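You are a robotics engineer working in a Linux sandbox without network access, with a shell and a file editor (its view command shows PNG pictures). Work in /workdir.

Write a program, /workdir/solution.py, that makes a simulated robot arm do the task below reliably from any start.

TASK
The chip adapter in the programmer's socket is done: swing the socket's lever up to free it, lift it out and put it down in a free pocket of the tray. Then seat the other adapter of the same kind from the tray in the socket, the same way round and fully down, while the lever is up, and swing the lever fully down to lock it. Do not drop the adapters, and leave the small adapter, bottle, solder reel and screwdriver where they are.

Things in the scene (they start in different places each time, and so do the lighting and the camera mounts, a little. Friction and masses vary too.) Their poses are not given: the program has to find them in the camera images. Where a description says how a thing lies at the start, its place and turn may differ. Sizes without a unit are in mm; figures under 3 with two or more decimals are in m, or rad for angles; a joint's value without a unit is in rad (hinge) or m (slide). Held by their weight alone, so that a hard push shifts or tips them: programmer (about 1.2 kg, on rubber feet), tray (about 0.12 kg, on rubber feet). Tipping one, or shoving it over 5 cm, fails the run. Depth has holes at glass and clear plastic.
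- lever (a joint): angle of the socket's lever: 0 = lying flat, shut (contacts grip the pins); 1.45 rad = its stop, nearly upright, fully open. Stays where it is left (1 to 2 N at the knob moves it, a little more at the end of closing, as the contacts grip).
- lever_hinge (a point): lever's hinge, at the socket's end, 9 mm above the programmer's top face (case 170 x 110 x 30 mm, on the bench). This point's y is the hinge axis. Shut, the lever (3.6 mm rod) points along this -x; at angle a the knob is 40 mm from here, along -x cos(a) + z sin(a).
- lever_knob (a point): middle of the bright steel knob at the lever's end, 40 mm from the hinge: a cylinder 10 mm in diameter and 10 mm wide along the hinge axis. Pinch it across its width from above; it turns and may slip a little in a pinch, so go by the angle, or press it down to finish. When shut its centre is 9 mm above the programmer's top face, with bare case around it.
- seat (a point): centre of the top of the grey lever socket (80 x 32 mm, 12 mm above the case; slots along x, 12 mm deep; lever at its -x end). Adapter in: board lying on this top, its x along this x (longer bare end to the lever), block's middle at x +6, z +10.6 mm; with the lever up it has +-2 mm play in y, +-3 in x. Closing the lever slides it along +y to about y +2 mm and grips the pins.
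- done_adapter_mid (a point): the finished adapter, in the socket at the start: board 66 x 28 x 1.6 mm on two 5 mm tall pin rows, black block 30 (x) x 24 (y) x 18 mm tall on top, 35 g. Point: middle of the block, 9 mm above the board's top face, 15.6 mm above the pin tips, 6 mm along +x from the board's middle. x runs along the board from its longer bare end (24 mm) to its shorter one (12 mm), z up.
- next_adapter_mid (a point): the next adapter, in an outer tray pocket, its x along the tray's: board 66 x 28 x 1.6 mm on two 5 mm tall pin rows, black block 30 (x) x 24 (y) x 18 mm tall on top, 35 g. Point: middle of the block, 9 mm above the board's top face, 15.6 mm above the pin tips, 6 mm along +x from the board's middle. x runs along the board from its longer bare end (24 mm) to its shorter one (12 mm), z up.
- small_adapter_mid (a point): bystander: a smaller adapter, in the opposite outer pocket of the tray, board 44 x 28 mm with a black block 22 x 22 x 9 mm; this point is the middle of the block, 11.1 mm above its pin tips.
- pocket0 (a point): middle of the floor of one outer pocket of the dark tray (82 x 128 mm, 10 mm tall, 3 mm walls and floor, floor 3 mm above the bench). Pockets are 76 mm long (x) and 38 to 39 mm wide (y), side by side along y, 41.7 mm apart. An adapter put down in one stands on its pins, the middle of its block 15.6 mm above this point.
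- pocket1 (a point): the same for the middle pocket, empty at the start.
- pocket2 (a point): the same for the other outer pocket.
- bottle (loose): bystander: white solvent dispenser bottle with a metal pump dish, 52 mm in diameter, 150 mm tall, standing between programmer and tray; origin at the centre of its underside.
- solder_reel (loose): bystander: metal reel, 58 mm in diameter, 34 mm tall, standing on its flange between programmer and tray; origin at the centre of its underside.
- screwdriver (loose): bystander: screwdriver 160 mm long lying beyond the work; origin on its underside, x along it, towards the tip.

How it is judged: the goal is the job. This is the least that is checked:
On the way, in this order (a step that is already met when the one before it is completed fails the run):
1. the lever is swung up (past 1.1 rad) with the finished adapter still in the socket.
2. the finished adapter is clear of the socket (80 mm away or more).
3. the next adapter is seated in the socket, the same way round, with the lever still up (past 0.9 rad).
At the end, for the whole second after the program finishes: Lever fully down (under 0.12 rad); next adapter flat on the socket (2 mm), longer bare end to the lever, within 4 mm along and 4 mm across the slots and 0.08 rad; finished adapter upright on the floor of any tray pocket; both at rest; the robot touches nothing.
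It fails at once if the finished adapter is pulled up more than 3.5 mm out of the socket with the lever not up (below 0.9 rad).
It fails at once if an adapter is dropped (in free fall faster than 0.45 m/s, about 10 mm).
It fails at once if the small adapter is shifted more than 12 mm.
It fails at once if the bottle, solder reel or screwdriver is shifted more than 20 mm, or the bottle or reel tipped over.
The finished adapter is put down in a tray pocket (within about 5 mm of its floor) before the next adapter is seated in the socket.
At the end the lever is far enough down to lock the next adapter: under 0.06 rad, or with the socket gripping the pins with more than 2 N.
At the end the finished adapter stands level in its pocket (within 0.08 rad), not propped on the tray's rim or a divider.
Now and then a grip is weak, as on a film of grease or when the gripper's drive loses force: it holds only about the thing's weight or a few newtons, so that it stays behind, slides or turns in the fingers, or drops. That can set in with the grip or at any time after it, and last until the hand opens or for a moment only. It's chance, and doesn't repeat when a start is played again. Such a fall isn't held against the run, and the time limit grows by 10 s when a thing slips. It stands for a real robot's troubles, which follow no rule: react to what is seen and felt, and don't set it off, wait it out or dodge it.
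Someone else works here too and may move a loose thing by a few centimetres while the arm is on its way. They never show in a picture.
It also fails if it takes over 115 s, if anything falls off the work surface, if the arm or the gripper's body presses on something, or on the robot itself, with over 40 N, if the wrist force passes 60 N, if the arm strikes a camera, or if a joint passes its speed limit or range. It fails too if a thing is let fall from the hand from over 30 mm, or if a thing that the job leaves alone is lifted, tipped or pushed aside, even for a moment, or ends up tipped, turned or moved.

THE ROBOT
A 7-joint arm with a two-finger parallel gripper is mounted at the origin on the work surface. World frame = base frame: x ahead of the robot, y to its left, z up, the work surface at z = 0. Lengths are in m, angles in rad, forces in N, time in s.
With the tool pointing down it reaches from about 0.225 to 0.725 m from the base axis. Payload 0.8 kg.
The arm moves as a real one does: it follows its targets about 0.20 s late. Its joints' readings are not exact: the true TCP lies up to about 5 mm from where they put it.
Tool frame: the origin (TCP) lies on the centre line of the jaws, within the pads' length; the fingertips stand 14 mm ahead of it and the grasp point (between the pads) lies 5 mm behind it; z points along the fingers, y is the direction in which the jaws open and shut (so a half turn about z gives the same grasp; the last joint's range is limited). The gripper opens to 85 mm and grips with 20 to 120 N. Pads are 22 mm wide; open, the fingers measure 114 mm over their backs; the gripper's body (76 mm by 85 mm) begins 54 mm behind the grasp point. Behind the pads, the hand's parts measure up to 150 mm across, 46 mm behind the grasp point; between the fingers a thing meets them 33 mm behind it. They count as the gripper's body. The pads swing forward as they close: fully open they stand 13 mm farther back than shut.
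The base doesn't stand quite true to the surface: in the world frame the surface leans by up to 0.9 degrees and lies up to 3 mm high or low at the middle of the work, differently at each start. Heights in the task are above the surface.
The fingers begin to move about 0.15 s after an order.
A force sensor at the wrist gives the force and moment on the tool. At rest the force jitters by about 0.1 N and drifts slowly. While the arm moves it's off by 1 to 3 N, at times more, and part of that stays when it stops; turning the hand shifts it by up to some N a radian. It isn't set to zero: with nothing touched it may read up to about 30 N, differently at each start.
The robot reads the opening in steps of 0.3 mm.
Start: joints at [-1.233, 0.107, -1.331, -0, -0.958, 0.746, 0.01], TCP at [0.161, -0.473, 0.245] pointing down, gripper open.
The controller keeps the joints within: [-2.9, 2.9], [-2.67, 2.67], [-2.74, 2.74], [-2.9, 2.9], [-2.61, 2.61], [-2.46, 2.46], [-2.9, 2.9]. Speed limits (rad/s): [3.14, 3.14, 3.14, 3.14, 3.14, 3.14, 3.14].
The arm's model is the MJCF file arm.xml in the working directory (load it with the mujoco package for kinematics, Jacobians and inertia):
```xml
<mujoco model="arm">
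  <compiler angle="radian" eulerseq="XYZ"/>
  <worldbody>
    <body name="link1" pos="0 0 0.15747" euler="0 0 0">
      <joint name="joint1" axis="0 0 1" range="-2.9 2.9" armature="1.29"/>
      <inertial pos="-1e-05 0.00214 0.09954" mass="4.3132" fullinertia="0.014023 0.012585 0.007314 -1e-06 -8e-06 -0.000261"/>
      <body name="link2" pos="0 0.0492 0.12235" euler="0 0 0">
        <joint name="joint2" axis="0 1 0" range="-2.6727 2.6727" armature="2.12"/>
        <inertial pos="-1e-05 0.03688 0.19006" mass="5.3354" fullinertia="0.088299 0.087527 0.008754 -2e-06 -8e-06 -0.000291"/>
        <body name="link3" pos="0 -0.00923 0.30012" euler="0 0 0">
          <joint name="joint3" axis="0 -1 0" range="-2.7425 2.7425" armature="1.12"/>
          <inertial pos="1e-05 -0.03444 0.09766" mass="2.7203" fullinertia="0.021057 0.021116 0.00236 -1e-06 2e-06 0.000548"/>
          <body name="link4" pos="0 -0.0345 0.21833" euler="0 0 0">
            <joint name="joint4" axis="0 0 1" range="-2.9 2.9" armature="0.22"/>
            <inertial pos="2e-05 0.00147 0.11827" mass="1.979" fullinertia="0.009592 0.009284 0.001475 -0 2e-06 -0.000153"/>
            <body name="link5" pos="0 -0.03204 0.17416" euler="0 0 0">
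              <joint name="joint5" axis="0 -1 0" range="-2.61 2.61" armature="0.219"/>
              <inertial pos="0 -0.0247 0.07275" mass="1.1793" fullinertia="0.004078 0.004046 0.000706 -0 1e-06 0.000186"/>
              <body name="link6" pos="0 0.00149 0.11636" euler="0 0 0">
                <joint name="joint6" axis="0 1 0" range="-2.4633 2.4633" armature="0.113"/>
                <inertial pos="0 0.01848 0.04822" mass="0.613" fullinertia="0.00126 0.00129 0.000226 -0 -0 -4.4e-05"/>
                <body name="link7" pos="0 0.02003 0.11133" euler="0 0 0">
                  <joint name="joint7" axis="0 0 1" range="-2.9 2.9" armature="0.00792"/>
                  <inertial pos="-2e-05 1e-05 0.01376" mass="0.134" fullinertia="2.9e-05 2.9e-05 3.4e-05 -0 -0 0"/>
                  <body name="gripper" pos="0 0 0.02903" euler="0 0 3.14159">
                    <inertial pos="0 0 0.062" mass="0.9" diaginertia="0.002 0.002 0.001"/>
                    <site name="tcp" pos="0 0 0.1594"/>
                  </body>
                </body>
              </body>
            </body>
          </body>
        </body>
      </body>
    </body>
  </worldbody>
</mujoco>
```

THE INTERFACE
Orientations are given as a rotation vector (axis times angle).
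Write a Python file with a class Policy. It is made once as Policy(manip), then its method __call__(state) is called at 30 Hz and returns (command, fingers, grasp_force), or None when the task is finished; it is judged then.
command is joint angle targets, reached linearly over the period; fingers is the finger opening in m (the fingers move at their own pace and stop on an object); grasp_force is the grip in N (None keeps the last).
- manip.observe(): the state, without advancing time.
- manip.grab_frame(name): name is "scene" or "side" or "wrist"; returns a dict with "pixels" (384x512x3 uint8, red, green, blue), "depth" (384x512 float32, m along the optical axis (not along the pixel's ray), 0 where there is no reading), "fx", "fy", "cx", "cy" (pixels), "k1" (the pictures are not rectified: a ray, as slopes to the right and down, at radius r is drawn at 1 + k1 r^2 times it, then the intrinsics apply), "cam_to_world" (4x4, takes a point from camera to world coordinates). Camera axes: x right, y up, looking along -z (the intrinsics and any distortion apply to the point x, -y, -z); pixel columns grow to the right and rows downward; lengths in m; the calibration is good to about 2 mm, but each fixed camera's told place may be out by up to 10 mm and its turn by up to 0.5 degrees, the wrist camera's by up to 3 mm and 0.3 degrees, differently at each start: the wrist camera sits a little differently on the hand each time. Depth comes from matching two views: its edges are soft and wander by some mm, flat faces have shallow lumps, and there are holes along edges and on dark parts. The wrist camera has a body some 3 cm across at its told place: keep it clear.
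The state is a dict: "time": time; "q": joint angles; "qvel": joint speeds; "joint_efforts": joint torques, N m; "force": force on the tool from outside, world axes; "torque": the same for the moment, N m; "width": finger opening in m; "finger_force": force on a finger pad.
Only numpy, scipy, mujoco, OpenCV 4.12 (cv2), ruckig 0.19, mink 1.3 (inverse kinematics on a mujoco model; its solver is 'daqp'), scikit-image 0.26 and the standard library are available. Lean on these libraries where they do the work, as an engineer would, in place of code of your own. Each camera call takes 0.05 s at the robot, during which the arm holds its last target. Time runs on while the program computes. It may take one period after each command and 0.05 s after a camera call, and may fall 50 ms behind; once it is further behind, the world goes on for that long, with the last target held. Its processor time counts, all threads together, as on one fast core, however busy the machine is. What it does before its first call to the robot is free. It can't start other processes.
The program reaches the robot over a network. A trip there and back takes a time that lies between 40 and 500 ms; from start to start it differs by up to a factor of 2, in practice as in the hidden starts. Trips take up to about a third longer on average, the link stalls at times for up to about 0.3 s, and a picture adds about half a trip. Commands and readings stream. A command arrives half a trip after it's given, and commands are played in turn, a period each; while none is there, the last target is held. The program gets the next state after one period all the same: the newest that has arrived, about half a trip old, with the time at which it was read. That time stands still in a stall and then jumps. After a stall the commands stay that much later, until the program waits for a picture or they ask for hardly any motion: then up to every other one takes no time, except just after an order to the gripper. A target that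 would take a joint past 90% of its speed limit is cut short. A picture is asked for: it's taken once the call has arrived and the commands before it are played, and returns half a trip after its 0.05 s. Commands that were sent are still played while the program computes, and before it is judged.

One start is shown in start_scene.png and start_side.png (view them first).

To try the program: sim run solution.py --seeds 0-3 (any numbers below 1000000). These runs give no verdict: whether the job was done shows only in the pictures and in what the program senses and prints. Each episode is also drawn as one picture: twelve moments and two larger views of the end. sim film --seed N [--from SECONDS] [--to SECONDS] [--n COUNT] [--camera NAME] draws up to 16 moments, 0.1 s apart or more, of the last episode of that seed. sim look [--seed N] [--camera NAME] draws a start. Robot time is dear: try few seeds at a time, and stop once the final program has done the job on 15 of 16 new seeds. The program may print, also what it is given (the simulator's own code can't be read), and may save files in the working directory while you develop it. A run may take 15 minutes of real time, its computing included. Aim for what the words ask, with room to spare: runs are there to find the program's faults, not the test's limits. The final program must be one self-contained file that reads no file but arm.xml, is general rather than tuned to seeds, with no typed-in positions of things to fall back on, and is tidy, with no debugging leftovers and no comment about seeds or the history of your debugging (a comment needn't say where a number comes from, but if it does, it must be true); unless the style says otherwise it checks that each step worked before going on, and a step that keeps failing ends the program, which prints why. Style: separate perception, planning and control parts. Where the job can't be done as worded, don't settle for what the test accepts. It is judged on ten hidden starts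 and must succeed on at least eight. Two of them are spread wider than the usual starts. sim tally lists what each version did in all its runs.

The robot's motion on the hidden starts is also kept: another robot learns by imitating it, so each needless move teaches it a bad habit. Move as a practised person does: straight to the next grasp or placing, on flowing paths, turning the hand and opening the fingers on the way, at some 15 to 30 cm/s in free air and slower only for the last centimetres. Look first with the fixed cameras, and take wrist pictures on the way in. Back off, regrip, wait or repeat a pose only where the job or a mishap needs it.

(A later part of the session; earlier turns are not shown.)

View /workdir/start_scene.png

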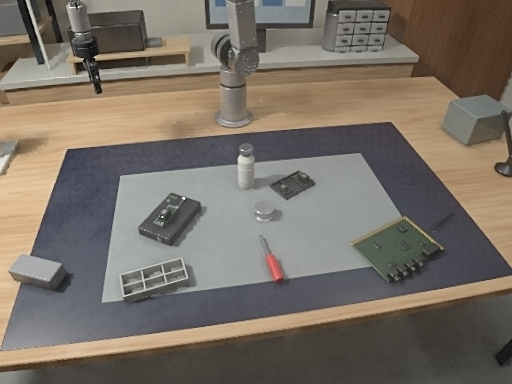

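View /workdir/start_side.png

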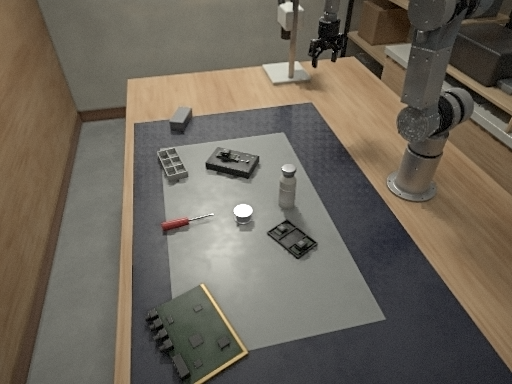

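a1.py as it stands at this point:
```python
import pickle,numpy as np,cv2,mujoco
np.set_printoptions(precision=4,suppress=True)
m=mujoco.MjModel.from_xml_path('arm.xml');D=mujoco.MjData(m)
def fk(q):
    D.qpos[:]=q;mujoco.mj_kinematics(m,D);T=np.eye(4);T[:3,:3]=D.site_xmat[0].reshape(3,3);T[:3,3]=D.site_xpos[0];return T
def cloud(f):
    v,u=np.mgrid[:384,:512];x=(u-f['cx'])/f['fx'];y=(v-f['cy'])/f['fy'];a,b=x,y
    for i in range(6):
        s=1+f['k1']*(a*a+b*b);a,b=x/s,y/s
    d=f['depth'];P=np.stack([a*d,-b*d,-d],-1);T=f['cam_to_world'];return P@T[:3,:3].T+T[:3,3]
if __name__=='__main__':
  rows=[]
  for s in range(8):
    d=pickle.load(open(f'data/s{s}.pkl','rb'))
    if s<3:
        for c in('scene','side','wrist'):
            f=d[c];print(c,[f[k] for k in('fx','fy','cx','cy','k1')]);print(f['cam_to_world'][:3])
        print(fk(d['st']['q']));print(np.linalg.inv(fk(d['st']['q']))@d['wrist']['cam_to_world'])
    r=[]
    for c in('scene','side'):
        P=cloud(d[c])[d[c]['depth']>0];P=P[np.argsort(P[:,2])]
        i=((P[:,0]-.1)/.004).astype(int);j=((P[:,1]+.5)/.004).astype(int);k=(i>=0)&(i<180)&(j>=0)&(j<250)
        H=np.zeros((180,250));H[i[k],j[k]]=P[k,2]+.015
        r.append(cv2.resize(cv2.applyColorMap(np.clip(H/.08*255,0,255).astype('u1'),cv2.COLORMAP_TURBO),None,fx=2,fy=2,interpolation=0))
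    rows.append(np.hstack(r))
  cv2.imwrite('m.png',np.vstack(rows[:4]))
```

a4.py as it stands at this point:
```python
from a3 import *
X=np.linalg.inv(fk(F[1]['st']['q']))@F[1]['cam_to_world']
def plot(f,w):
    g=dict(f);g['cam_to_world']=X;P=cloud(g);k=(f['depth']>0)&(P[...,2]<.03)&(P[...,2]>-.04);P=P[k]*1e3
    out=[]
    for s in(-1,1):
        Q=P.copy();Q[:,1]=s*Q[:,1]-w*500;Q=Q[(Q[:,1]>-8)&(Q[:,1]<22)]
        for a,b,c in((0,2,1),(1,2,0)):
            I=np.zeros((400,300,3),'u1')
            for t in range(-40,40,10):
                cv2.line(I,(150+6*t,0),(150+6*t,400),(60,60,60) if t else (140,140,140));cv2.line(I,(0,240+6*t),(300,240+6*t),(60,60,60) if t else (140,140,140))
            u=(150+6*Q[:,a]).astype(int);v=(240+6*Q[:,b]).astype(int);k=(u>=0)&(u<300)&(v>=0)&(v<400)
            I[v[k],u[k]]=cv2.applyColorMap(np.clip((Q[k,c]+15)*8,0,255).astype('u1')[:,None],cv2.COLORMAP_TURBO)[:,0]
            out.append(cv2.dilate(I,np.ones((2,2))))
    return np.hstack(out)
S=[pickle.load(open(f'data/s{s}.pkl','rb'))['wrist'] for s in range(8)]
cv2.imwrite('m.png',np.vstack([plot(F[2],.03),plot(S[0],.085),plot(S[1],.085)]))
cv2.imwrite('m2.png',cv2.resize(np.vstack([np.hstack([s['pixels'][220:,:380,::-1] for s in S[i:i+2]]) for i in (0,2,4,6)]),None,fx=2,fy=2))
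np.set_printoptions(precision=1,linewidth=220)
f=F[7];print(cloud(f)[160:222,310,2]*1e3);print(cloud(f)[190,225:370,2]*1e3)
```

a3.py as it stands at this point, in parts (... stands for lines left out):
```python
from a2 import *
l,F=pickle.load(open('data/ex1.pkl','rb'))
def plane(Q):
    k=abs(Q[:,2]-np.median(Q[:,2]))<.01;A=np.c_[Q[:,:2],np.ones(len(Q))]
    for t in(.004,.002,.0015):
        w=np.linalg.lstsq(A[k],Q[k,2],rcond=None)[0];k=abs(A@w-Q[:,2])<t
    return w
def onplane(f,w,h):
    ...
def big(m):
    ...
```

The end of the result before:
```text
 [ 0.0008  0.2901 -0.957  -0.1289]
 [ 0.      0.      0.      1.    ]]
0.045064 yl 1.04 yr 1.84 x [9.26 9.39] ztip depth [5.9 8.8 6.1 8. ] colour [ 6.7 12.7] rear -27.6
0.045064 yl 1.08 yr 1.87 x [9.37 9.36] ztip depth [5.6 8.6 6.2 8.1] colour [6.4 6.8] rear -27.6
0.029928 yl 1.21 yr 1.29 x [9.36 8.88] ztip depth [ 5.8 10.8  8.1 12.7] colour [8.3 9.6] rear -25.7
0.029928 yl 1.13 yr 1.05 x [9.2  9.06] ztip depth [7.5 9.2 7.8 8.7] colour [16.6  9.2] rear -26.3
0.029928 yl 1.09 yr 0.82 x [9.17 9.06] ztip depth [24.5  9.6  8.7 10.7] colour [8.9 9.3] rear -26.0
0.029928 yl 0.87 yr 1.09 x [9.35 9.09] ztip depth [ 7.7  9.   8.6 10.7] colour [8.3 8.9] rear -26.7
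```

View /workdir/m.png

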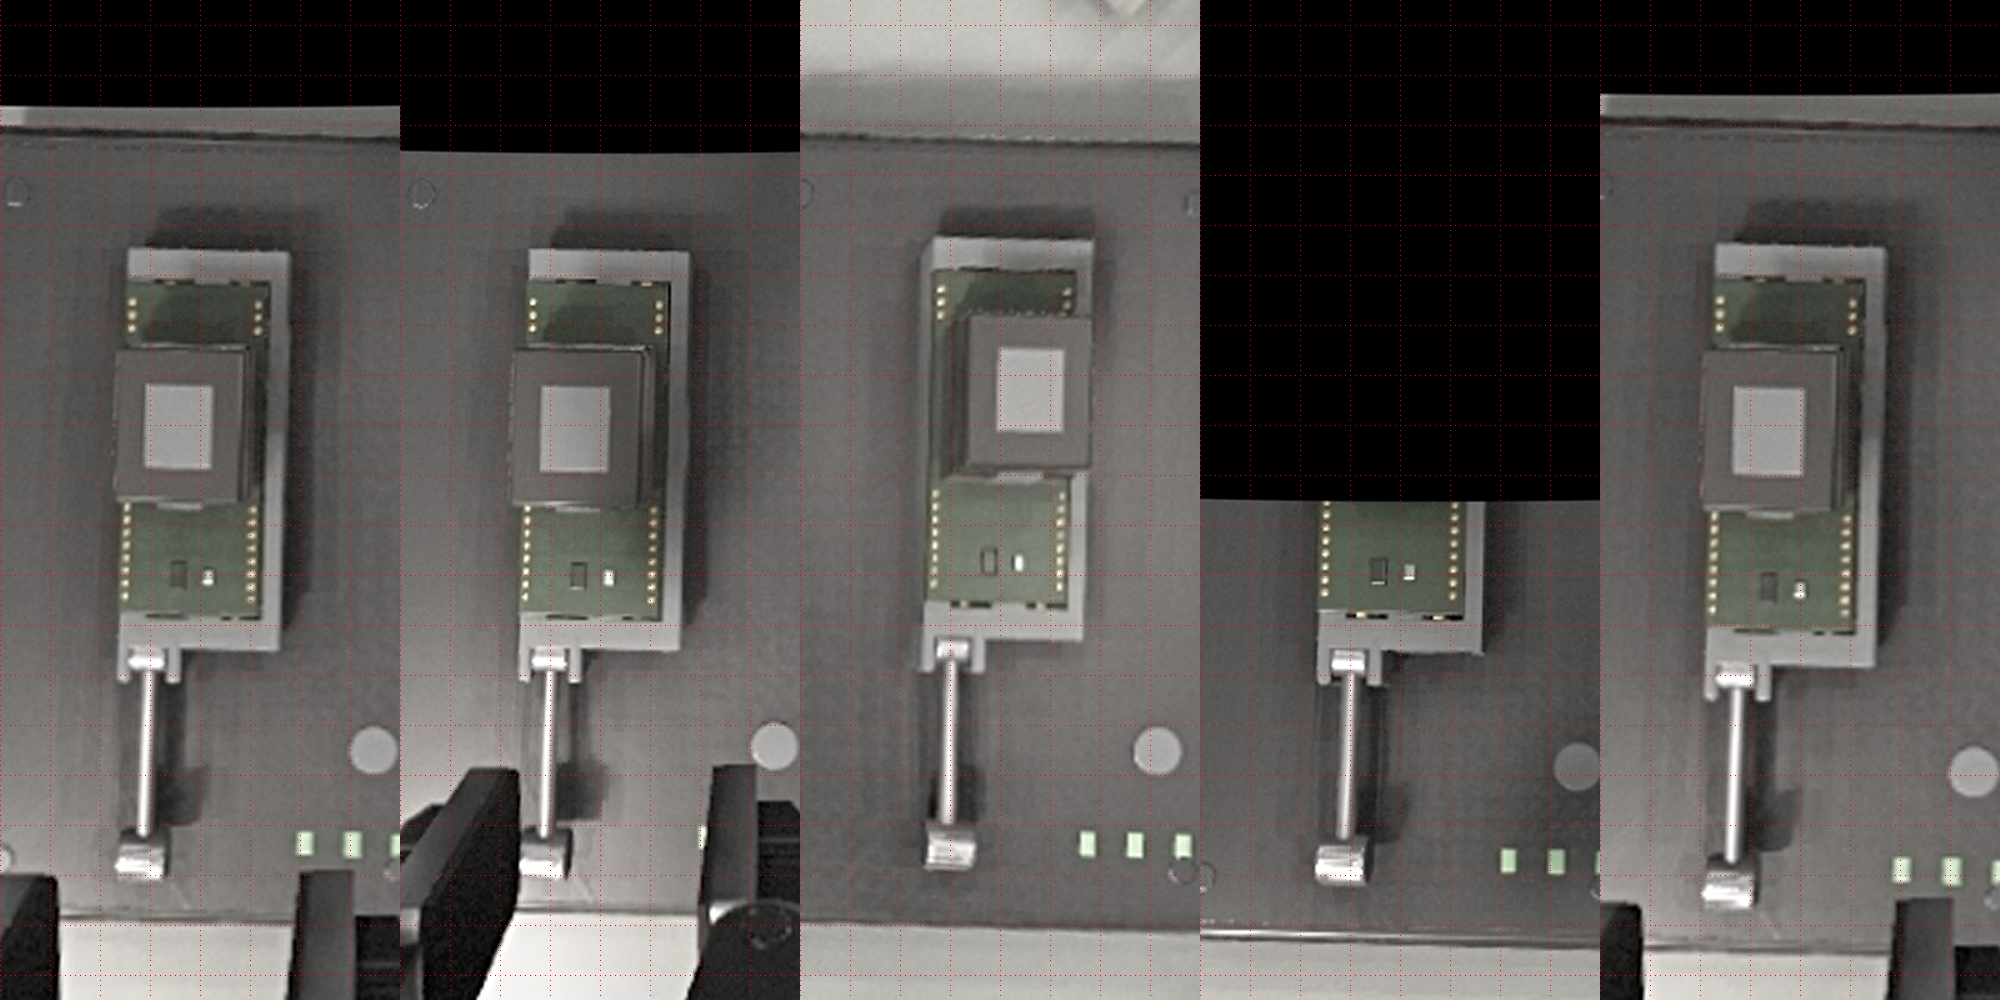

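```bash
cd /workdir; mkdir -p src; cat > src/1_model.py <<'E'
"""Swap the chip adapter in a programmer's lever socket.

The file has five parts: the shapes of things, perception (pictures to poses),
planning (poses to grasps and paths), control (paths to joint targets, with
the force and grip watched) and the job, which checks each step it takes.
Lengths are in m and poses are 4x4 matrices.
"""
from collections import namedtuple
from functools import lru_cache

import cv2
import mink
import mujoco
import numpy as np
import ruckig
from scipy.optimize import least_squares
from scipy.spatial.transform import Rotation

cv2.setNumThreads(1)


# --------------------------------------------------------------------------
# Shapes
# --------------------------------------------------------------------------

def pose(x=0.0, y=0.0, z=0.0, yaw=0.0, pitch=0.0, roll=0.0):
    T = np.eye(4)
    T[:3, :3] = Rotation.from_euler("ZYX", [yaw, pitch, roll]).as_matrix()
    T[:3, 3] = x, y, z
    return T


def to_world(T, points):
    return np.asarray(points) @ T[:3, :3].T + T[:3, 3]


def to_local(T, points):
    return (np.asarray(points) - T[:3, 3]) @ T[:3, :3]


def relative(A, B):
    """Pose B as seen from pose A."""
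    return np.linalg.solve(A, B)


def yaw_of(T):
    return np.arctan2(T[1, 0], T[0, 0])


def tilt_of(T):
    return np.arccos(np.clip(T[2, 2], -1.0, 1.0))


def wrap(angle):
    return (angle + np.pi) % (2 * np.pi) - np.pi


Box = namedtuple("Box", "centre half")


def box(length, width, bottom, top, x=0.0, y=0.0):
    return Box(np.array([x, y, (top + bottom) / 2]),
               np.array([length, width, top - bottom]) / 2)


def top_of(part):
    return part.centre[2] + part.half[2]


def distance_to(boxes, points):
    """Signed distance from points (2-D or 3-D) to a union of boxes."""
    n = points.shape[-1]
    result = np.inf
    for centre, half in boxes:
        d = np.abs(points - centre[:n]) - half[:n]
        outside = np.linalg.norm(np.maximum(d, 0.0), axis=-1)
        result = np.minimum(result, outside + np.minimum(d.max(axis=-1), 0.0))
    return result


# Programmer: origin on the bench under the seat. The places of the case and
# the hinge relative to the seat were measured in wrist pictures.
CASE = box(0.170, 0.110, 0.0, 0.030, x=-0.018)
SOCKET = box(0.080, 0.032, 0.030, 0.042)
HINGE = np.array([-0.043, 0.0105, 0.039])
LEVER_LENGTH = 0.040
KNOB_WIDTH = 0.010

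# Adapter: origin in the middle of its block.
BLOCK = box(0.030, 0.024, -0.009, 0.009)
BOARD = box(0.066, 0.028, -0.0106, -0.009, x=-0.006)
PIN_DEPTH = 0.0156
SEATED = pose(x=0.006, z=top_of(SOCKET) + 0.0106)

# Tray: origin on the bench under the middle pocket.
TRAY = box(0.082, 0.128, 0.0, 0.010)
TRAY_FLOOR = 0.003
POCKET_PITCH = 0.0417
POCKETS = [box(0.076, 0.0387, TRAY_FLOOR, 0.010, y=i * POCKET_PITCH) for i in (-1, 0, 1)]

BOTTLE_RADIUS = 0.026
BOTTLE_HEIGHT = 0.150

# Hand, in the tool frame.
PAD_WIDTH = 0.022
PAD_LENGTH = 0.0385
HAND = [box(0.030, 0.080, -0.030, 0.024),                       # fingers and load
        box(0.040, 0.136, -0.110, -0.030),                      # finger links
        box(0.078, 0.086, -0.300, -0.059),                      # body and wrist
        box(0.060, 0.036, -0.147, -0.111, x=0.062, y=0.025)]    # camera


def fingertip_reach(opening):
    """How far the fingertips stand ahead of the TCP at an opening."""
    return np.interp(opening, [0.0, 0.010, 0.030, 0.045, 0.065, 0.085],
                     [0.014, 0.014, 0.0133, 0.0118, 0.008, 0.001])


def knob_at(angle):
    """Middle of the knob in the programmer's frame."""
    return HINGE + LEVER_LENGTH * np.array([-np.cos(angle), 0.0, np.sin(angle)])


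def in_pocket(index):
    """An adapter centred in pocket -1, 0 or 1, in the tray's frame."""
    return pose(-BOARD.centre[0], index * POCKET_PITCH, TRAY_FLOOR + PIN_DEPTH)


E
cat > src/2_perc.py <<'E'
# --------------------------------------------------------------------------
# Perception
# --------------------------------------------------------------------------

@lru_cache(maxsize=None)
def pixel_rays(shape, fx, fy, cx, cy, k1):
    """Camera-frame ray through every pixel, scaled to unit depth."""
    rows, cols = np.indices(shape, dtype=np.float32)
    matrix = np.array([[fx, 0, cx], [0, fy, cy], [0, 0, 1]])
    slopes = cv2.undistortPoints(np.dstack([cols, rows]).reshape(-1, 1, 2), matrix,
                                 np.array([k1, 0, 0, 0])).reshape(*shape, 2)
    return np.dstack([slopes[..., 0], -slopes[..., 1], -np.ones(shape, np.float32)])


def fit_plane(points, level, band):
    """Frame on the roughly level plane that holds most points near `level`."""
    centre = points[:, :2].mean(axis=0)
    design = np.column_stack([points[:, :2] - centre, np.ones(len(points))])
    error = points[:, 2] - level
    for _ in range(4):
        near = np.abs(error) <= band
        a, b, c = np.linalg.lstsq(design[near], points[near, 2], rcond=None)[0]
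        error = points[:, 2] - design @ (a, b, c)
        band = 4 * np.median(np.abs(error[near]))
    return pose(*centre, c, pitch=-np.arctan(a), roll=np.arctan(b))


def grow(mask, pixels):
    return cv2.dilate(mask.astype(np.uint8), np.ones((2 * pixels + 1,) * 2, np.uint8)) > 0


class View:
    """One picture as a point cloud, levelled on the bench that it shows.

    `shift` corrects the camera's told place. `points` are in the frame
    `bench`, so that their z is the height above the surface.
    """

    def __init__(self, frame, shift=(0.0, 0.0, 0.0)):
        self.pixels = frame["pixels"]
        self.lens = tuple(float(frame[key]) for key in ("fx", "fy", "cx", "cy", "k1"))
        self.camera = pose(*shift) @ frame["cam_to_world"]
        weight = cv2.GaussianBlur((frame["depth"] > 0).astype(np.float32), (5, 5), 0.8)
        self.valid = weight > 0.15
        depth = cv2.GaussianBlur(frame["depth"], (5, 5), 0.8) / np.maximum(weight, 1e-6)
        self.cloud = pixel_rays(depth.shape, *self.lens) * depth[..., None]
        sample = to_world(self.camera, self.cloud[::5, ::5][self.valid[::5, ::5]])
        sample = sample[(np.abs(sample[:, 2]) < 0.045) & (sample[:, 0] > 0)
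                        & (np.hypot(sample[:, 0], sample[:, 1]) < 0.85)]
        self.bench = fit_plane(sample, np.percentile(sample[:, 2], 30), 0.012)
        self.points = self.points_in(self.bench)
        self.height = self.points[..., 2]
        self.eye = to_local(self.bench, self.camera[:3, 3])

    def points_in(self, frame):
        return cv2.transform(self.cloud, relative(frame, self.camera)[:3])

    def sample(self, image, points):
        """Values of a per-pixel image where a grid of bench-frame points appears."""
        fx, fy, cx, cy, k1 = self.lens
        p = cv2.transform(points.astype(np.float32), relative(self.camera, self.bench)[:3])
        right, down = -p[..., 0] / p[..., 2], p[..., 1] / p[..., 2]
        scale = 1 + k1 * np.minimum(right ** 2 + down ** 2, 1.5)
        return cv2.remap(image.astype(np.float32), fx * scale * right + cx,
                         fy * scale * down + cy, cv2.INTER_LINEAR)

    def contour(self, level, ceiling):
        """Points where the height crosses `level`, away from things above `ceiling`."""
        usable = self.valid & ~grow(self.valid & (self.height > ceiling), 6)
        above = self.height > level
        found = []
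        for a, b in ((np.s_[1:], np.s_[:-1]), (np.s_[:, 1:], np.s_[:, :-1])):
            cross = usable[a] & usable[b] & (above[a] != above[b])
            p, q = self.points[a][cross], self.points[b][cross]
            found.append(p + (q - p) * (level - p[:, 2:]) / (q[:, 2:] - p[:, 2:]))
        return np.concatenate(found).astype(float)


def match_footprint(layers, centre, reach, cell, yaws):
    """Search for the place and turn on the bench that the evidence fits best.

    Each layer is (view, evidence, box): the evidence image should be +1 on
    the box's top and -1 around it, and is 0 where nothing can be told.
    Returns the pose and a score of at most 1.
    """
    rim = 0.012
    size = max(np.linalg.norm(np.abs(b.centre[:2]) + b.half[:2]) for _, _, b in layers) + rim
    n, m = int(size / cell) + 1, int(reach / cell) + 1
    offsets = np.dstack(np.mgrid[-n - m:n + m + 1, -n - m:n + m + 1]).astype(np.float32) * cell
    ground = np.dstack([offsets + centre[:2], np.zeros(offsets.shape[:2])])
    maps = {}
    for view, evidence, part in layers:
        grid = to_local(view.bench, ground)
        grid[..., 2] = top_of(part)
        total = maps.get(id(part), (part, 0))[1] + view.sample(evidence, grid) / len(layers)
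        maps[id(part)] = part, total
    u, v = offsets[m:-m, m:-m].transpose(2, 0, 1)
    best = -np.inf, None, None
    for yaw in yaws:
        x, y = np.cos(yaw) * u + np.sin(yaw) * v, np.cos(yaw) * v - np.sin(yaw) * u
        score = 0
        for (middle, half), top_view in maps.values():
            d = np.maximum(np.abs(x - middle[0]) - half[0], np.abs(y - middle[1]) - half[1])
            inside, around = d < 0, (d >= 0) & (d < rim)
            kernel = (inside / inside.sum() - around / around.sum()).astype(np.float32) / 2
            score = score + cv2.matchTemplate(top_view, kernel, cv2.TM_CCORR)
        _, peak, _, (col, row) = cv2.minMaxLoc(score)
        if peak > best[0]:
            best = peak, ground[row + n, col + n], yaw
    return pose(*best[1], yaw=best[2]), best[0]


def height_evidence(view, low, high):
    """+1 between two heights, -1 below them, 0 if hidden by something taller."""
    hidden = ~view.valid | grow(view.valid & (view.height > high), 2)
    return np.where(hidden, np.float32(0), np.sign(view.height - np.float32(low)))


def fit_outline(view, guess, parts, lift=0.0):
    """Refine the pose of an upright thing from the depth edges of its boxes.

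    At an edge pixel at half a box's height, the ray either has just hit a
    wall or has just grazed the top. `lift` is the height of the thing's
    origin. Returns the pose and the number of edge pixels that agree with it.
    """
    start = relative(view.bench, guess)
    state = np.array([*start[:2, 3], yaw_of(start)])
    edges = []
    for part in parts:
        middle, top = lift + part.centre[2], lift + top_of(part)
        on_wall = view.contour(middle, top + 0.006)
        at_top = view.eye + (on_wall - view.eye) * (view.eye[2] - top) / (view.eye[2] - middle)
        edges.append((part, np.stack([on_wall[:, :2], at_top[:, :2]])))

    def misfit(state, part, rays):
        c, s = np.cos(state[2]), np.sin(state[2])
        return distance_to([part], (rays - state[:2]) @ [[c, -s], [s, c]]).min(axis=0)

    for gate in (0.006, 0.002):
        near = [(part, rays[:, np.abs(misfit(state, part, rays)) < gate]) for part, rays in edges]
        if sum(rays.shape[1] for _, rays in near) < 20:
            return guess, 0
        fit = least_squares(lambda s: np.concatenate([misfit(s, *edge) for edge in near]), state,
                            loss="soft_l1", f_scale=0.0004, x_scale=[1, 1, 20], ftol=1e-4)
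        state = fit.x
    return view.bench @ pose(*state[:2], lift, yaw=state[2]), int((np.abs(fit.fun) < 0.001).sum())


def survey_programmer(views):
    """Rough pose of the programmer from the fixed cameras, or None."""
    layers = [(view, height_evidence(view, 0.017, 0.080), CASE) for view in views]
    found, score = match_footprint(layers, np.array([0.45, 0.0]), 0.50, 0.006,
                                   np.radians(np.arange(-90, 90, 7.5)))
    if score < 0.5:
        return None

    def socket_height(T):
        along = np.linspace([-0.01, 0, 0.05], [0.03, 0, 0.05], 9)[None]
        return sum(view.sample(np.clip(view.height, 0, 0.06) * view.valid,
                               to_local(view.bench, to_world(T, along))).mean() for view in views)

    return max(found, found @ pose(x=2 * CASE.centre[0], yaw=np.pi), key=socket_height)


def survey_tray(views, programmer):
    """Rough pose of the tray (a low, dark, colourless patch), or None."""
    layers = []
    for view in views:
        colour = cv2.blur(view.pixels, (3, 3))
        _, saturation, value = cv2.split(cv2.cvtColor(colour, cv2.COLOR_RGB2HSV))
        local = view.points_in(programmer)
        from_case = np.maximum(np.abs(local[..., 0] - CASE.centre[0]) - CASE.half[0],
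                               np.abs(local[..., 1]) - CASE.half[1])
        bench_value = np.percentile(value[view.valid & (from_case < 0.15)], 70)
        dark = (value < 0.62 * bench_value) & (saturation < 60) & (from_case > 0.015)
        hidden = view.valid & (view.height > 0.04)
        layers.append((view, np.where(hidden, 0, 2 * dark - 1), TRAY))
    found, score = match_footprint(layers, np.array([0.45, 0.0]), 0.50, 0.006,
                                   np.radians(np.arange(-90, 90, 7.5)))
    return found if score > 0.3 else None


def locate_programmer(view, guess):
    """Exact pose of the programmer in a wrist view, or None."""
    layers = [(view, height_evidence(view, 0.015, 0.070), CASE),
              (view, height_evidence(view, 0.036, 0.070), SOCKET)]
    turns = np.radians(np.arange(-15, 16, 5))
    rough, score = match_footprint(layers, guess[:3, 3], 0.07, 0.003,
                                   yaw_of(guess) + np.append(turns, turns + np.pi))
    found, support = fit_outline(view, rough, [CASE, SOCKET])
    return found if score > 0.3 and support > 250 else None


def locate_tray(view, guess):
    """Exact pose of the tray in a wrist view, or None."""
    layers = [(view, height_evidence(view, 0.0017, 0.031), TRAY)]
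    rough, score = match_footprint(layers, guess[:3, 3], 0.08, 0.003,
                                   yaw_of(guess) + np.radians(np.arange(-30, 31, 5)))
    found, support = fit_outline(view, rough, [TRAY])
    return found if score > 0.3 and support > 150 else None


def locate_bottle(view, near, reach, tool):
    """Foot of the bottle if its side shows within `reach` of `near`, or None."""
    points = view.points[view.valid & (view.height > 0.066) & (view.height < 0.105)]
    world = to_world(view.bench, points)
    keep = ((np.linalg.norm(world[:, :2] - near[:2], axis=1) < reach + BOTTLE_RADIUS)
            & (distance_to(HAND, to_local(tool, world)) > 0.012))
    xy = points[keep, :2].astype(float)
    if len(xy) < 40:
        return None
    xy = xy[::len(xy) // 300 + 1]
    face = np.median(xy, axis=0)
    away = (face - view.eye[:2]) / np.linalg.norm(face - view.eye[:2])
    fit = least_squares(lambda c: np.linalg.norm(xy - c, axis=1) - BOTTLE_RADIUS,
                        face + 0.02 * away, loss="cauchy", f_scale=0.003)
    if np.mean(np.abs(fit.fun) < 0.006) < 0.5:
        return None
    return to_world(view.bench, [*fit.x, 0.0])


def locate_standing_adapter(view, expected, reach):
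    """Pose of an adapter that stands at about the expected pose, or None."""
    local = view.points_in(expected)
    on_top = (view.valid & (np.abs(local[..., 2] - top_of(BLOCK)) < 0.004)
              & (np.abs(local[..., 0]) < BLOCK.half[0] + reach[0])
              & (np.abs(local[..., 1]) < BLOCK.half[1] + reach[1]))
    face = local[~grow(~on_top, 3)].astype(float)
    if len(face) < 200:
        return None
    lid = expected @ fit_plane(face, np.median(face[:, 2]), 0.004)
    rough = lid @ pose(z=-top_of(BLOCK))
    found, support = fit_outline(view, rough, [BLOCK], relative(view.bench, rough)[2, 3])
    if support < 50:
        return None
    offset = relative(rough, found)
    return rough @ pose(*offset[:2, 3], yaw=yaw_of(offset))


def measure_lever(view, programmer):
    """Angle of the lever from the points on its knob, or None."""
    local = view.points_in(programmer @ pose(*HINGE))
    points = local[view.valid & (np.abs(local[..., 1]) < 0.003)][:, [0, 2]] * (-1, 1)
    points = points[(points[:, 1] > -0.003) & (points[:, 0] > -0.006)]
    angles = np.arange(-0.1, 1.55, 0.01)
    knobs = LEVER_LENGTH * np.column_stack([np.cos(angles), np.sin(angles)])
    eye = (to_local(programmer, view.camera[:3, 3]) - HINGE)[[0, 2]] * (-1, 1)
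    spokes = points - knobs[:, None]
    facing = np.einsum("apk,ak->ap", spokes, eye - knobs) > 0
    misfit = np.linalg.norm(spokes, axis=2) - KNOB_WIDTH / 2
    votes = (facing * np.exp(-(misfit / 0.001) ** 2)).sum(axis=1)
    return angles[votes.argmax()] if votes.max() > 25 else None


def measure_camera_error(view, tool, opening):
    """Tool-frame error of the wrist camera's place, from where the pads appear."""
    points = view.points_in(tool)[view.valid]
    rear = fingertip_reach(opening) - PAD_LENGTH
    x, y, z = (points[np.abs(points[:, 2] - rear) < 0.03] - (0, 0, rear)).T
    side = z > 0.006
    inner = y[side & (np.abs(x) < 0.006) & (np.abs(y + opening / 2) < 0.006)]
    if len(inner) < 30:
        return None
    dy = np.median(inner) + opening / 2
    into_pad = np.abs(y - dy) - opening / 2
    front = x[side & (np.abs(into_pad - 0.0035) < 0.0017) & (np.abs(x - PAD_WIDTH / 2) < 0.006)]
    end = z[(y < dy) & (np.abs(into_pad - 0.0012) < 0.0006) & (np.abs(x) < 0.007)
            & (np.abs(z) < 0.006)]
    if len(front) < 30 or len(end) < 10:
        return None
    return np.array([np.median(front) - PAD_WIDTH / 2, dy, np.median(end)])


E
cat src/1_model.py src/2_perc.py > perc.py; cat > t1.py <<'E'
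from perc import *
import perc,pickle,time
from a1 import fk
np.set_printoptions(precision=1,suppress=True,linewidth=200)
def sh(T): return None if T is None else np.r_[T[:3,3]*1e3,np.degrees(yaw_of(T))]
for n in('match_footprint','fit_outline'):
    def wrapf(f):
        def g(*a):
            r=f(*a);print('[%.2f]'%r[1],end='');return r
        return g
    setattr(perc,n,wrapf(getattr(perc,n)))
for s in range(8):
    d=pickle.load(open(f'data/s{s}.pkl','rb'));t=time.process_time()
    V=[View(d[c]) for c in('scene','side')];P=survey_programmer(V);T=survey_tray(V,P)
    B=[locate_bottle(v,(P[:3,3]+T[:3,3])/2,.25,fk(d['st']['q'])) for v in V]
    print(s,sh(P),sh(T),[None if b is None else b*1e3 for b in B],round(time.process_time()-t,2))
    if s==0:P0,T0,B0=P,T,B[0]
l,F=pickle.load(open('data/ex1.pkl','rb'))
X=relative(fk(F[1]['st']['q']),F[1]['cam_to_world'])
for f in F:
    t=time.process_time();tool=f['cam_to_world']@np.linalg.inv(X);e=measure_camera_error(View(f),tool,f['st']['width'])
    v=View(f,-tool[:3,:3]@[-.0018,.00105,-.0012]);b=locate_bottle(v,B0,.08,tool)
    print(f['tag'],None if e is None else e*1e3,None if b is None else b*1e3)
    if f['tag'][0]!='t':
        P=locate_programmer(v,P0);A=locate_standing_adapter(v,P@SEATED,(.008,.008))
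        print('   ',sh(P),'case',sh(relative(P,fit_outline(v,P,[CASE])[0])),'sock',sh(relative(P,fit_outline(v,P,[SOCKET])[0])),'ad',None if A is None else (sh(relative(P@SEATED,A)),round(tilt_of(relative(P,A)),3)),measure_lever(v,P),round(time.process_time()-t,2))
    else:
        T=locate_tray(v,T0);print('   ',sh(T),[sh(locate_standing_adapter(v,T@in_pocket(i)@pose(x=-.006),(.014,.008))) for i in(-1,0,1)],round(time.process_time()-t,2))
E
OMP_NUM_THREADS=1 python t1.py
```

```text
[0.73][0.59]0 [ 666.  -138.     0.   -37.5] [588. 204.   0.  15.] [array([440.5, -14. ,  16.4]), array([443.4, -19. ,  -2.8])] 0.1
[0.65][0.65]1 [534. 126.   0.  30.] [ 624.  -168.     0.    -7.5] [array([474.8, -53. ,  -0.5]), array([472.6, -56.1,  -2.1])] 0.04
[0.66][0.65]2 [ 564. -150.    0.  -30.] [558. 282.   0. -30.] [array([420.5,  -8. ,  -7.9]), array([445.9, -12.4, -12.1])] 0.04
[0.70][0.68]3 [576. 144.   0.   0.] [ 540.  -186.     0.   -22.5] [array([484.3,   0.8,  -8.6]), array([493.1,   5.6,   3.8])] 0.04
[0.72][0.70]4 [ 600. -288.    0.  -30.] [618.  138.    0.  -22.5] [array([428. , -20. ,  10.8]), array([437.3, -22.8,  -2.6])] 0.04
[0.69][0.63]5 [468. 120.   0. -15.] [ 558. -132.    0.  -30.] [array([480.4, -16.4,   3.8]), array([483.9,  -8. ,  -2.8])] 0.04
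[0.66][0.51]6 [ 648.  -138.     0.    -7.5] [174. -48.   0.   0.] [array([465.4,   5.9,   0.2]), array([473. ,  15. ,   7.2])] 0.04
[0.71][0.75]7 [456. 186.   0. -15.] [ 558.  -108.     0.    22.5] [array([491.7,  17.3,   9.7]), array([497.7,  11. ,   1.7])] 0.04
p22 [-1.6  0.9 -1.2] [443.  -15.1   0.6]
[0.91][540.00][111.00]    [ 660.  -139.8   -1.7  -33.6] case [ 0.4 -0.1  0.  -0.1] sock [-0.   0.1  0.  -0.3] ad (array([ 0.8,  2.3, -0.4, -3.1]), np.float64(0.018)) 0.029999999999999943 0.1
p22b [-1.6  0.9 -1.4] [442.4 -15.2   0.6]
[0.91][532.00][131.00]    [ 660.3 -139.8   -1.7  -33.6] case [ 0.3  0.   0.  -0.1] sock [-0. -0.  0.  0.] ad (array([ 0.5,  1.8, -0.4, -2.5]), np.float64(0.009)) 0.00999999999999994 0.08
p14 [-1.9  1.  -1.7] None
[0.85][643.00][193.00]    [ 659.7 -139.5   -1.6  -33.5] case [-0.3 -0.5  0.  -0.2] sock [0.8 0.1 0.  0. ] ad (array([ 1.4,  1.7, -0.4, -0.5]), np.float64(0.018)) 0.029999999999999943 0.11
p09 [-2.   1.1 -1.6] None
[0.79][680.00][267.00]    [ 660.5 -139.8   -1.5  -33.8] case [ 2.2 -0.2 -0.  -0.4] sock [-0.1 -0.2 -0.   0.5] ad (array([ 0.1,  1.4, -0.4,  0.1]), np.float64(0.006)) 0.029999999999999943 0.1
k09 [-1.7  1.1 -1.2] [502.7 -56.1  -0. ]
[0.45][558.00]    [ 661.  -141.    -1.7  -33.3] case [ 0.2 -0.3  0.  -0.1] sock [-1.8  0.5  0.   0.7] ad None 0.00999999999999994 0.08
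p14 from below None None
[0.84][699.00][197.00]    [ 659.7 -139.8   -1.6  -33.7] case [-0.3 -0.3  0.  -0. ] sock [ 0.8  0.2  0.  -0. ] ad (array([ 0.9,  2. , -0.5,  0.6]), np.float64(0.019)) 0.039999999999999925 0.07
p14 -90 [-1.7  1.  -0.9] [443.  -16.1  -0.6]
[0.82][596.00][131.00]    [ 659.6 -140.2   -1.3  -33.6] case [-0.8 -0.  -0.   0. ] sock [ 0.5 -0.  -0.  -0.5] ad (array([ 0.6,  2.1, -0.4,  0.3]), np.float64(0.027)) 0.039999999999999925 0.07
p14 +90 [-1.6  1.1 -1.3] None
[0.89][616.00][158.00]    [ 659.3 -139.9   -1.9  -33.6] case [-0.5 -0.   0.  -0. ] sock [0.3 0.  0.  0. ] ad (array([-0.6,  2.2, -0.6, -0.1]), np.float64(0.011)) 0.029999999999999943 0.07
t22 [-1.9  1.2 -0.8] [439.9 -14.7   0.3]
[0.87][339.00][100.00]    [586.7 201.7   1.4  15.3] [None, None, array([584. , 243.3,  19.8,  17.3])] 0.04
t12 [-1.9  1.1 -1. ] None
[0.87][574.00][178.00]    [586.8 201.2   1.5  15.3] [None, None, array([583.5, 243. ,  20.2,  15.4])] 0.04
t06 [-1.9  1.1 -1.3] None
[0.81][653.00][216.00]    [586.9 201.    1.7  15.2] [None, None, array([583.7, 242.8,  20.2,  13.9])] 0.04
t08 90 [-1.8  0.9 -2. ] None
[0.68][517.00][215.00]    [586.1 200.6   1.6  15.3] [None, None, array([583.4, 243. ,  19.9,  13.9])] 0.04
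```

```bash
cd /workdir; python - <<'E'
s=open('src/2_perc.py').read()
s=s.replace('''        dark = (value < 0.62 * bench_value) & (saturation < 60) & (from_case > 0.015)
        hidden = view.valid & (view.height > 0.04)
        layers.append((view, np.where(hidden, 0, 2 * dark - 1), TRAY))
''','''        dark = np.clip((0.72 - value / bench_value) / 0.15, -1, np.where(saturation < 60, 1, 0.3))
        hidden = view.valid & ((view.height > 0.04) | (from_case < 0.015))
        layers.append((view, np.where(hidden, -0.5, dark), TRAY))
''')
s=s.replace('''        self.cloud = pixel''','''        jump = cv2.morphologyEx(depth, cv2.MORPH_GRADIENT, np.ones((3, 3), np.uint8))
        self.solid = self.valid & (jump < 0.03 * depth)     # not smeared across an edge
        self.cloud = pixel''')
s=s.replace("view.points[view.valid & (view.height > 0.066)","view.points[view.solid & (view.height > 0.066)")
s+='''def locate_held_adapter(view, tool, expected):
    """Pose in the tool frame of the adapter between the pads, or None.

    The pads leave it free only to slide along them and to roll.
    """
    points = view.points_in(tool)[view.solid].astype(float)
    points = points[(np.abs(points[:, 1]) < 0.009)
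                    & (np.linalg.norm(points - expected[:3, 3], axis=1) < 0.027)]
    if len(points) < 300:
        return None
    points = points[::len(points) // 600 + 1]

    def placed(state):
        return expected @ pose(0, state[0], state[1], roll=state[2])

    def misfit(state):
        return distance_to([BLOCK, BOARD], to_local(placed(state), points))

    fits = [least_squares(misfit, [0, 0, roll], loss="cauchy", f_scale=0.0005,
                          x_scale=[1, 1, 50], ftol=1e-4) for roll in (0.0, -0.5, 0.5)]
    best = min(fits, key=lambda fit: fit.cost * (1 + abs(fit.x[2])))
    return placed(best.x) if np.mean(np.abs(best.fun) < 0.001) > 0.6 else None


'''
open('src/2_perc.py','w').write(s)
E
cat > src/3_plan.py <<'E'
# --------------------------------------------------------------------------
# Planning
# --------------------------------------------------------------------------

DOWN = pose(roll=np.pi)
TURN_RADIUS = 0.13      # path length that one radian of turning counts as
BLOCK_GRIP_DEPTH = 0.005    # fingertips below the middle of the block
KNOB_GRIP_DEPTH = 0.005     # fingertips below the middle of the knob
BOTTLE_MARGIN = 0.05


def coordinates(tool):
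    """A tool pose as a 6-vector in which straight lines are natural moves."""
    yaw, pitch, roll = Rotation.from_matrix((tool @ DOWN)[:3, :3]).as_euler("ZYX")
    azimuth = np.arctan2(tool[1, 3], tool[0, 3])
    angles = np.array([azimuth + wrap(yaw - azimuth), pitch, roll])
    return np.concatenate([tool[:3, 3], TURN_RADIUS * angles])


def tool_at(vector):
    return pose(*vector[:3], *vector[3:] / TURN_RADIUS) @ DOWN


def backed_off(tool, distance, aside=0.0):
    """The tool drawn back, and moved away from the camera to clear its view."""
    return tool @ pose(x=-aside, z=-distance)


def at_height(tool, z):
    return pose(z=z - tool[2, 3]) @ tool


class Path:
    """Lines through tool poses, with rounded corners, indexed by length."""

    def __init__(self, tools):
        corners = [coordinates(tool) for tool in tools]
        points = [corners[0]]
        t = np.linspace(0, 1, 12)[:, None]
        for before, corner, after in zip(corners, corners[1:], corners[2:]):
            a, b = (before + corner) / 2, (corner + after) / 2
            points.extend((1 - t) ** 2 * a + 2 * t * (1 - t) * corner + t ** 2 * b)
        self.points = np.array([*points, corners[-1]])
        steps = np.linalg.norm(np.diff(self.points, axis=0), axis=1)
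        self.lengths = np.append(0, np.cumsum(steps))
        self.length = self.lengths[-1]

    def at(self, length):
        return tool_at(np.array([np.interp(length, self.lengths, c) for c in self.points.T]))


def bottle_clearance(tools, bottle):
    """Gap between the hand and the bottle for each tool pose."""
    axis = bottle + np.linspace([0, 0, 0.01], [0, 0, BOTTLE_HEIGHT - 0.018], 8)
    local = np.array([to_local(tool, axis) for tool in tools])
    return distance_to(HAND, local).min(axis=1) - BOTTLE_RADIUS


def route(leave, arrive, bottle):
    """Shortest path from the poses `leave` to the poses `arrive` that avoids the bottle."""
    a, b = coordinates(leave[-1]), coordinates(arrive[0])
    wanted = min(BOTTLE_MARGIN, 0.9 * bottle_clearance(leave + arrive, bottle).min())

    def cost(path):
        tools = [path.at(s) for s in np.linspace(0, path.length, 24)]
        radii = np.array([np.hypot(*tool[:2, 3]) for tool in tools])
        strain = max(0, radii.max() - max(0.70, radii[0], radii[-1]),
                     min(0.27, radii[0], radii[-1]) - radii.min())
        return 30 * max(0, wanted - bottle_clearance(tools, bottle).min()) + 10 * strain

    paths = [Path(leave + arrive)]
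    span = b[:2] - a[:2]
    if cost(paths[0]) == 0 or np.linalg.norm(span) < 0.08:
        return paths[0]
    side = np.array([-span[1], span[0]]) / np.linalg.norm(span)
    share = np.clip((bottle[:2] - a[:2]) @ span / (span @ span), 0.3, 0.7)
    detours = [[*side * d, 0] for d in np.arange(-0.21, 0.22, 0.03)]
    detours += [[0, 0, rise] for rise in (0.04, 0.08, 0.12, 0.16)]
    for detour in detours:
        vias = [pose(*detour) @ tool_at(a + (share + d) * (b - a)) for d in (-0.2, 0.2)]
        paths.append(Path(leave + vias + arrive))
    return min(paths, key=lambda path: path.length + cost(path))


def knob_grasp(programmer, angle):
    """Tool pose that pinches the knob across its width, camera over the socket."""
    lift = fingertip_reach(KNOB_WIDTH) - KNOB_GRIP_DEPTH
    return programmer @ pose(*knob_at(angle)) @ pose(z=lift) @ DOWN


def lever_swing(programmer, start, end):
    return [knob_grasp(programmer, angle) for angle in np.linspace(start, end, 16)]


def block_grasp(side, lean=0.0):
    """Tool pose in the adapter's frame, with the camera on its +y or -y side.

    The block is held by its ends: there the fingers have the bare board below
    them and stay out of the narrow gaps to the neighbouring pockets.
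    """
    lift = fingertip_reach(2 * BLOCK.half[0]) - BLOCK_GRIP_DEPTH
    return pose(roll=lean) @ pose(z=lift, yaw=side * np.pi / 2) @ DOWN


def choose_side(adapters, tool, bottle):
    """The camera side that suits all these adapter poses and needs least turning."""
    def cost(side):
        grasps = [adapter @ block_grasp(side) for adapter in adapters]
        vectors = np.array([coordinates(T) for T in [tool, *grasps]])
        yaws = vectors[:, 3] / TURN_RADIUS
        twist = np.abs(yaws - np.arctan2(vectors[:, 1], vectors[:, 0]))[1:].max()
        return (np.abs(np.diff(yaws)).sum() + 30 * max(0, twist - 2.7)
                + 300 * max(0, 0.02 - bottle_clearance(grasps, bottle).min()))

    return min((1, -1), key=cost)


E
cat > src/4_ctrl.py <<'E'
# --------------------------------------------------------------------------
# Control
# --------------------------------------------------------------------------

PERIOD = 1 / 30
FREE_SPEED = 0.28
NEAR_SPEED = 0.035


class Arm:
    """Moves the arm and the fingers. Its actions are generators of commands."""

    def __init__(self, state):
        self.state = state
        self.model = mujoco.MjModel.from_xml_path("arm.xml")
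        self.target = mink.Configuration(self.model, state["q"])
        self.reading = mink.Configuration(self.model)
        self.reach = mink.FrameTask("tcp", "site", position_cost=1.0, orientation_cost=0.3)
        self.posture = mink.PostureTask(self.model, cost=0.003 * np.array([0, 0, 0, 2, 0, 1, 0]))
        self.posture.set_target(state["q"])
        self.limits = [mink.ConfigurationLimit(self.model, min_distance_from_limits=0.04)]
        self.tool = self.measured_tool()
        self.opening = state["width"]
        self.grip_force = 20.0

    def measured_tool(self):
        self.reading.update(self.state["q"])
        return self.reading.get_transform_frame_to_world("tcp", "site").as_matrix()

    def command(self, tool):
        self.tool = tool
        self.reach.set_target(mink.SE3.from_matrix(tool))
        for _ in range(2):
            step = mink.solve_ik(self.target, [self.reach, self.posture], 1.0, "daqp",
                                 damping=1e-5, limits=self.limits)
            self.target.integrate_inplace(step, 1.0)
        return self.target.q, self.opening, self.grip_force

    def hold(self, seconds):
        for _ in range(round(seconds / PERIOD)):
            yield self.command(self.tool)

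    def settle(self, tolerance=0.0007, stop=None):
        """Wait until the readings show the arm at its target; True if `stop` fired."""
        for _ in range(45):
            if stop and stop():
                return True
            if np.linalg.norm((self.measured_tool() - self.tool)[:3, 3]) < tolerance:
                break
            yield self.command(self.tool)
        return False

    def follow(self, path, speed=FREE_SPEED, first=FREE_SPEED, last=FREE_SPEED, stop=None):
        """Run along a path, easing from the speed `first` and into the speed `last`.

        Returns True if the condition `stop` ended the move early.
        """
        planner = ruckig.Ruckig(1, PERIOD)
        now, then = ruckig.InputParameter(1), ruckig.OutputParameter(1)
        now.current_position, now.target_position = [0.0], [path.length]
        now.max_acceleration, now.max_jerk = [0.9], [8.0]
        stopped, result = False, ruckig.Result.Working
        while result == ruckig.Result.Working:
            if not stopped and stop and stop():
                stopped = True
                now.control_interface = ruckig.ControlInterface.Velocity
            done = now.current_position[0]
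            left = path.length - done - 0.15 * now.current_velocity[0]
            now.max_velocity = [min(speed, first + 8 * max(0, done - 0.004),
                                    last + 3.5 * max(0, left - 0.006))]
            result = planner.update(now, then)
            then.pass_to_input(now)
            yield self.command(path.at(then.new_position[0]))
        return stopped

    def move(self, *tools, **options):
        return (yield from self.follow(Path([self.tool, *tools]), **options))

    def force_gauge(self):
        """A function that gives the force on the tool beyond what it reads now."""
        zero = self.state["force"]
        return lambda: self.state["force"] - zero

    def holds(self, width):
        return abs(self.state["width"] - width) < 0.0025

    def grip(self, width, force):
        """Close on something of this width; True if the fingers stop on it."""
        self.opening, self.grip_force = max(0.0, width - 0.012), force
        start = steady = self.state
        for _ in range(60):
            yield self.command(self.tool)
            if abs(self.state["width"] - steady["width"]) > 0.0004:
                steady = self.state
            elif steady is not start and self.state["time"] - steady["time"] > 0.12:
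                break
        return self.holds(width)

    def release(self, opening):
        self.opening = opening
        yield from self.hold(0.27)


E
cat > dev_tail.py <<'E'


import pickle,time as _t
_P=Policy
class _M:
    def __init__(s,m): s.m=m;s.fr=[]
    def observe(s): return s.m.observe()
    def grab_frame(s,n):
        f=s.m.grab_frame(n);s.fr.append(dict(f,name=n,st=s.m.observe()));return f
class Policy:
    def __init__(s,m): s.m=_M(m);s.p=_P(s.m);s.log=[];np.set_printoptions(precision=1,suppress=True,linewidth=200)
    def __call__(s,st):
        try: r=s.p(st)
        except Exception:
            import traceback;print(traceback.format_exc());r=None
        if r is None:
            n='data/r%05d.pkl'%(int(_t.time()*1e3)%100000);pickle.dump((s.log,s.m.fr),open(n,'wb'));print(n)
        else: s.log.append((st,)+tuple(r))
        return r
E
cat > touch.py <<'E'
class Policy:
    def __init__(s,m): s.m=m;s.arm=Arm(m.observe());s.g=s.run()
    def __call__(s,st): s.arm.state=st;return next(s.g,None)
    def run(s):
        a=s.arm;V=[View(s.m.grab_frame(c)) for c in('scene','side')];P=survey_programmer(V);T=survey_tray(V,P)
        B=locate_bottle(V[0],(P[:3,3]+T[:3,3])/2,.25,a.tool);a.opening=.024
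        yield from a.follow(route([a.tool],[backed_off(knob_grasp(P,0),.09,-.015)],B));yield from a.settle()
        f=s.m.grab_frame('wrist');a.state=s.m.observe();t=a.measured_tool();e=measure_camera_error(View(f),t,a.state['width']);print(e*1e3)
        v=View(f,-t[:3,:3]@e);P=locate_programmer(v,P);print(measure_lever(v,P));a.opening=.01
        G=P@pose(-.07,-.015,.03+.014)@DOWN
        yield from a.move(backed_off(G,.04),backed_off(G,.004),last=NEAR_SPEED);yield from a.hold(.8);g=a.force_gauge()
        for d in np.arange(.003,-.004,-.0005):
            yield from a.move(backed_off(G,d));yield from a.hold(.8)
            print('%.1f %.2f'%(d*1e3,-relative(G,a.measured_tool())[2,3]*1e3),g())
            if g()[2]>14:break
        yield from a.move(backed_off(G,.02))
E
cat src/1_model.py src/2_perc.py > perc.py; OMP_NUM_THREADS=1 python t1.py | grep -v case; cat src/[1-4]*.py touch.py dev_tail.py > ex2.py; sim run ex2.py --seeds 4-5
```

```text
[0.73][0.65]0 [ 666.  -138.     0.   -37.5] [588. 204.   0.  15.] [array([440.1, -14.9,  16.4]), array([443.4, -18.9,  -2.8])] 0.1
[0.65][0.46]1 [534. 126.   0.  30.] [ 630.  -168.     0.    -7.5] [array([474.9, -52.7,  -0.5]), array([473.5, -56.2,  -2.1])] 0.04
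[0.66][0.65]2 [ 564. -150.    0.  -30.] [558. 282.   0. -30.] [array([420.6,  -7.7,  -7.9]), array([447.5, -12.4, -12.1])] 0.04
[0.70][0.61]3 [576. 144.   0.   0.] [ 534.  -192.     0.   -22.5] [array([484.5,   0.2,  -8.6]), array([493.7,   5.6,   3.8])] 0.04
[0.72][0.51]4 [ 600. -288.    0.  -30.] [618.  138.    0.  -22.5] [array([428.1, -19.8,  10.8]), array([438. , -22.8,  -2.6])] 0.04
[0.69][0.55]5 [468. 120.   0. -15.] [ 558. -132.    0.  -30.] [array([480.5, -16.9,   3.8]), array([483.3,  -7.8,  -2.8])] 0.04
[0.66][0.56]6 [ 648.  -138.     0.    -7.5] [528. 294.   0. -15.] [array([465.4,   5.1,   0.2]), array([472.8,  15.1,   7.2])] 0.04
[0.71][0.68]7 [456. 186.   0. -15.] [ 558.  -108.     0.    22.5] [array([491.9,  15.9,   9.7]), array([496.7,  11.5,   1.7])] 0.04
p22 [-1.6  0.9 -1.2] [442.9 -15.    0.6]
p22b [-1.6  0.9 -1.4] [442.2 -15.2   0.6]
p14 [-1.9  1.  -1.7] None
p09 [-2.   1.1 -1.6] None
k09 [-1.7  1.1 -1.2] None
p14 from below None None
p14 -90 [-1.7  1.  -0.9] [443.1 -16.   -0.6]
p14 +90 [-1.6  1.1 -1.3] None
t22 [-1.9  1.2 -0.8] [439.8 -14.8   0.3]
[0.87][339.00][100.00]    [586.7 201.7   1.4  15.3] [None, None, array([584. , 243.3,  19.8,  17.3])] 0.05
t12 [-1.9  1.1 -1. ] None
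[0.87][574.00][178.00]    [586.8 201.2   1.5  15.3] [None, None, array([583.5, 243. ,  20.2,  15.4])] 0.04
t06 [-1.9  1.1 -1.3] None
[0.81][653.00][216.00]    [586.9 201.    1.7  15.2] [None, None, array([583.7, 242.8,  20.2,  13.9])] 0.05
t08 90 [-1.8  0.9 -2. ] None
[0.68][517.00][215.00]    [586.1 200.6   1.6  15.3] [None, None, array([583.4, 243. ,  19.9,  13.9])] 0.05
seed 4: ran (17.05 s, 0.15 s of it while the program computed)
  peaks (forces smoothed over 0.04 s; joint_speed as a share of its limit): {'wrist_N': 15.19, 'joint_speed': 0.17}
  printed:
    [ 0.3  0.3 -0.5]
    -5.551115123125783e-17
    3.0 2.93 [ 0.  -0.2  0.1]
    2.5 2.57 [ 0.  -0.1  0.8]
    2.0 2.53 [-0.7  0.5  3.8]
    1.5 2.49 [-1.2  0.8  6.7]
    1.0 2.48 [-1.8  1.1  7.6]
    0.5 2.48 [-2.3  1.4  9.3]
    0.0 2.47 [-2.7  1.6 10.4]
    -0.5 2.46 [-3.3  2.  12. ]
    -1.0 2.44 [-3.4  2.1 12.9]
    -1.5 2.41 [-4.   2.4 14.5]
    data/r34660.pkl
seed 5: ran (22.12 s, 0.15 s of it while the program computed)
  peaks (forces smoothed over 0.04 s; joint_speed as a share of its limit): {'wrist_N': 16.07, 'joint_speed': 0.27}
  printed:
    [2.2 0.9 1.3]
    0.00999999999999994
    3.0 3.02 [ 0.1 -0.1  0. ]
    2.5 2.49 [-0.1 -0.  -0. ]
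    2.0 1.97 [-0.1  0.   0. ]
    1.5 1.48 [ 0.  -0.  -0.1]
    1.0 0.98 [-0.   0.1 -0.1]
    0.5 0.48 [-0.1  0.  -0.2]
    0.0 -0.02 [-0.1 -0.1 -0.2]
    -0.5 -0.52 [-0.1 -0.  -0.3]
    -1.0 -0.64 [-0.7 -0.2  2.7]
    -1.5 -0.68 [-1.7 -0.4  6.8]
    -2.0 -0.69 [-2.4 -0.7  9. ]
    -2.5 -0.72 [-3.3 -0.8 11.3]
    -3.0 -0.73 [-4.  -1.1 13.4]
    -3.5 -0.76 [-4.7 -1.4 15.3]
    data/r38655.pkl
seed 4 drawn, picture: /workdir/pics/film_11_4.png
seed 5 drawn, picture: /workdir/pics/film_11_5.png
2 run
```

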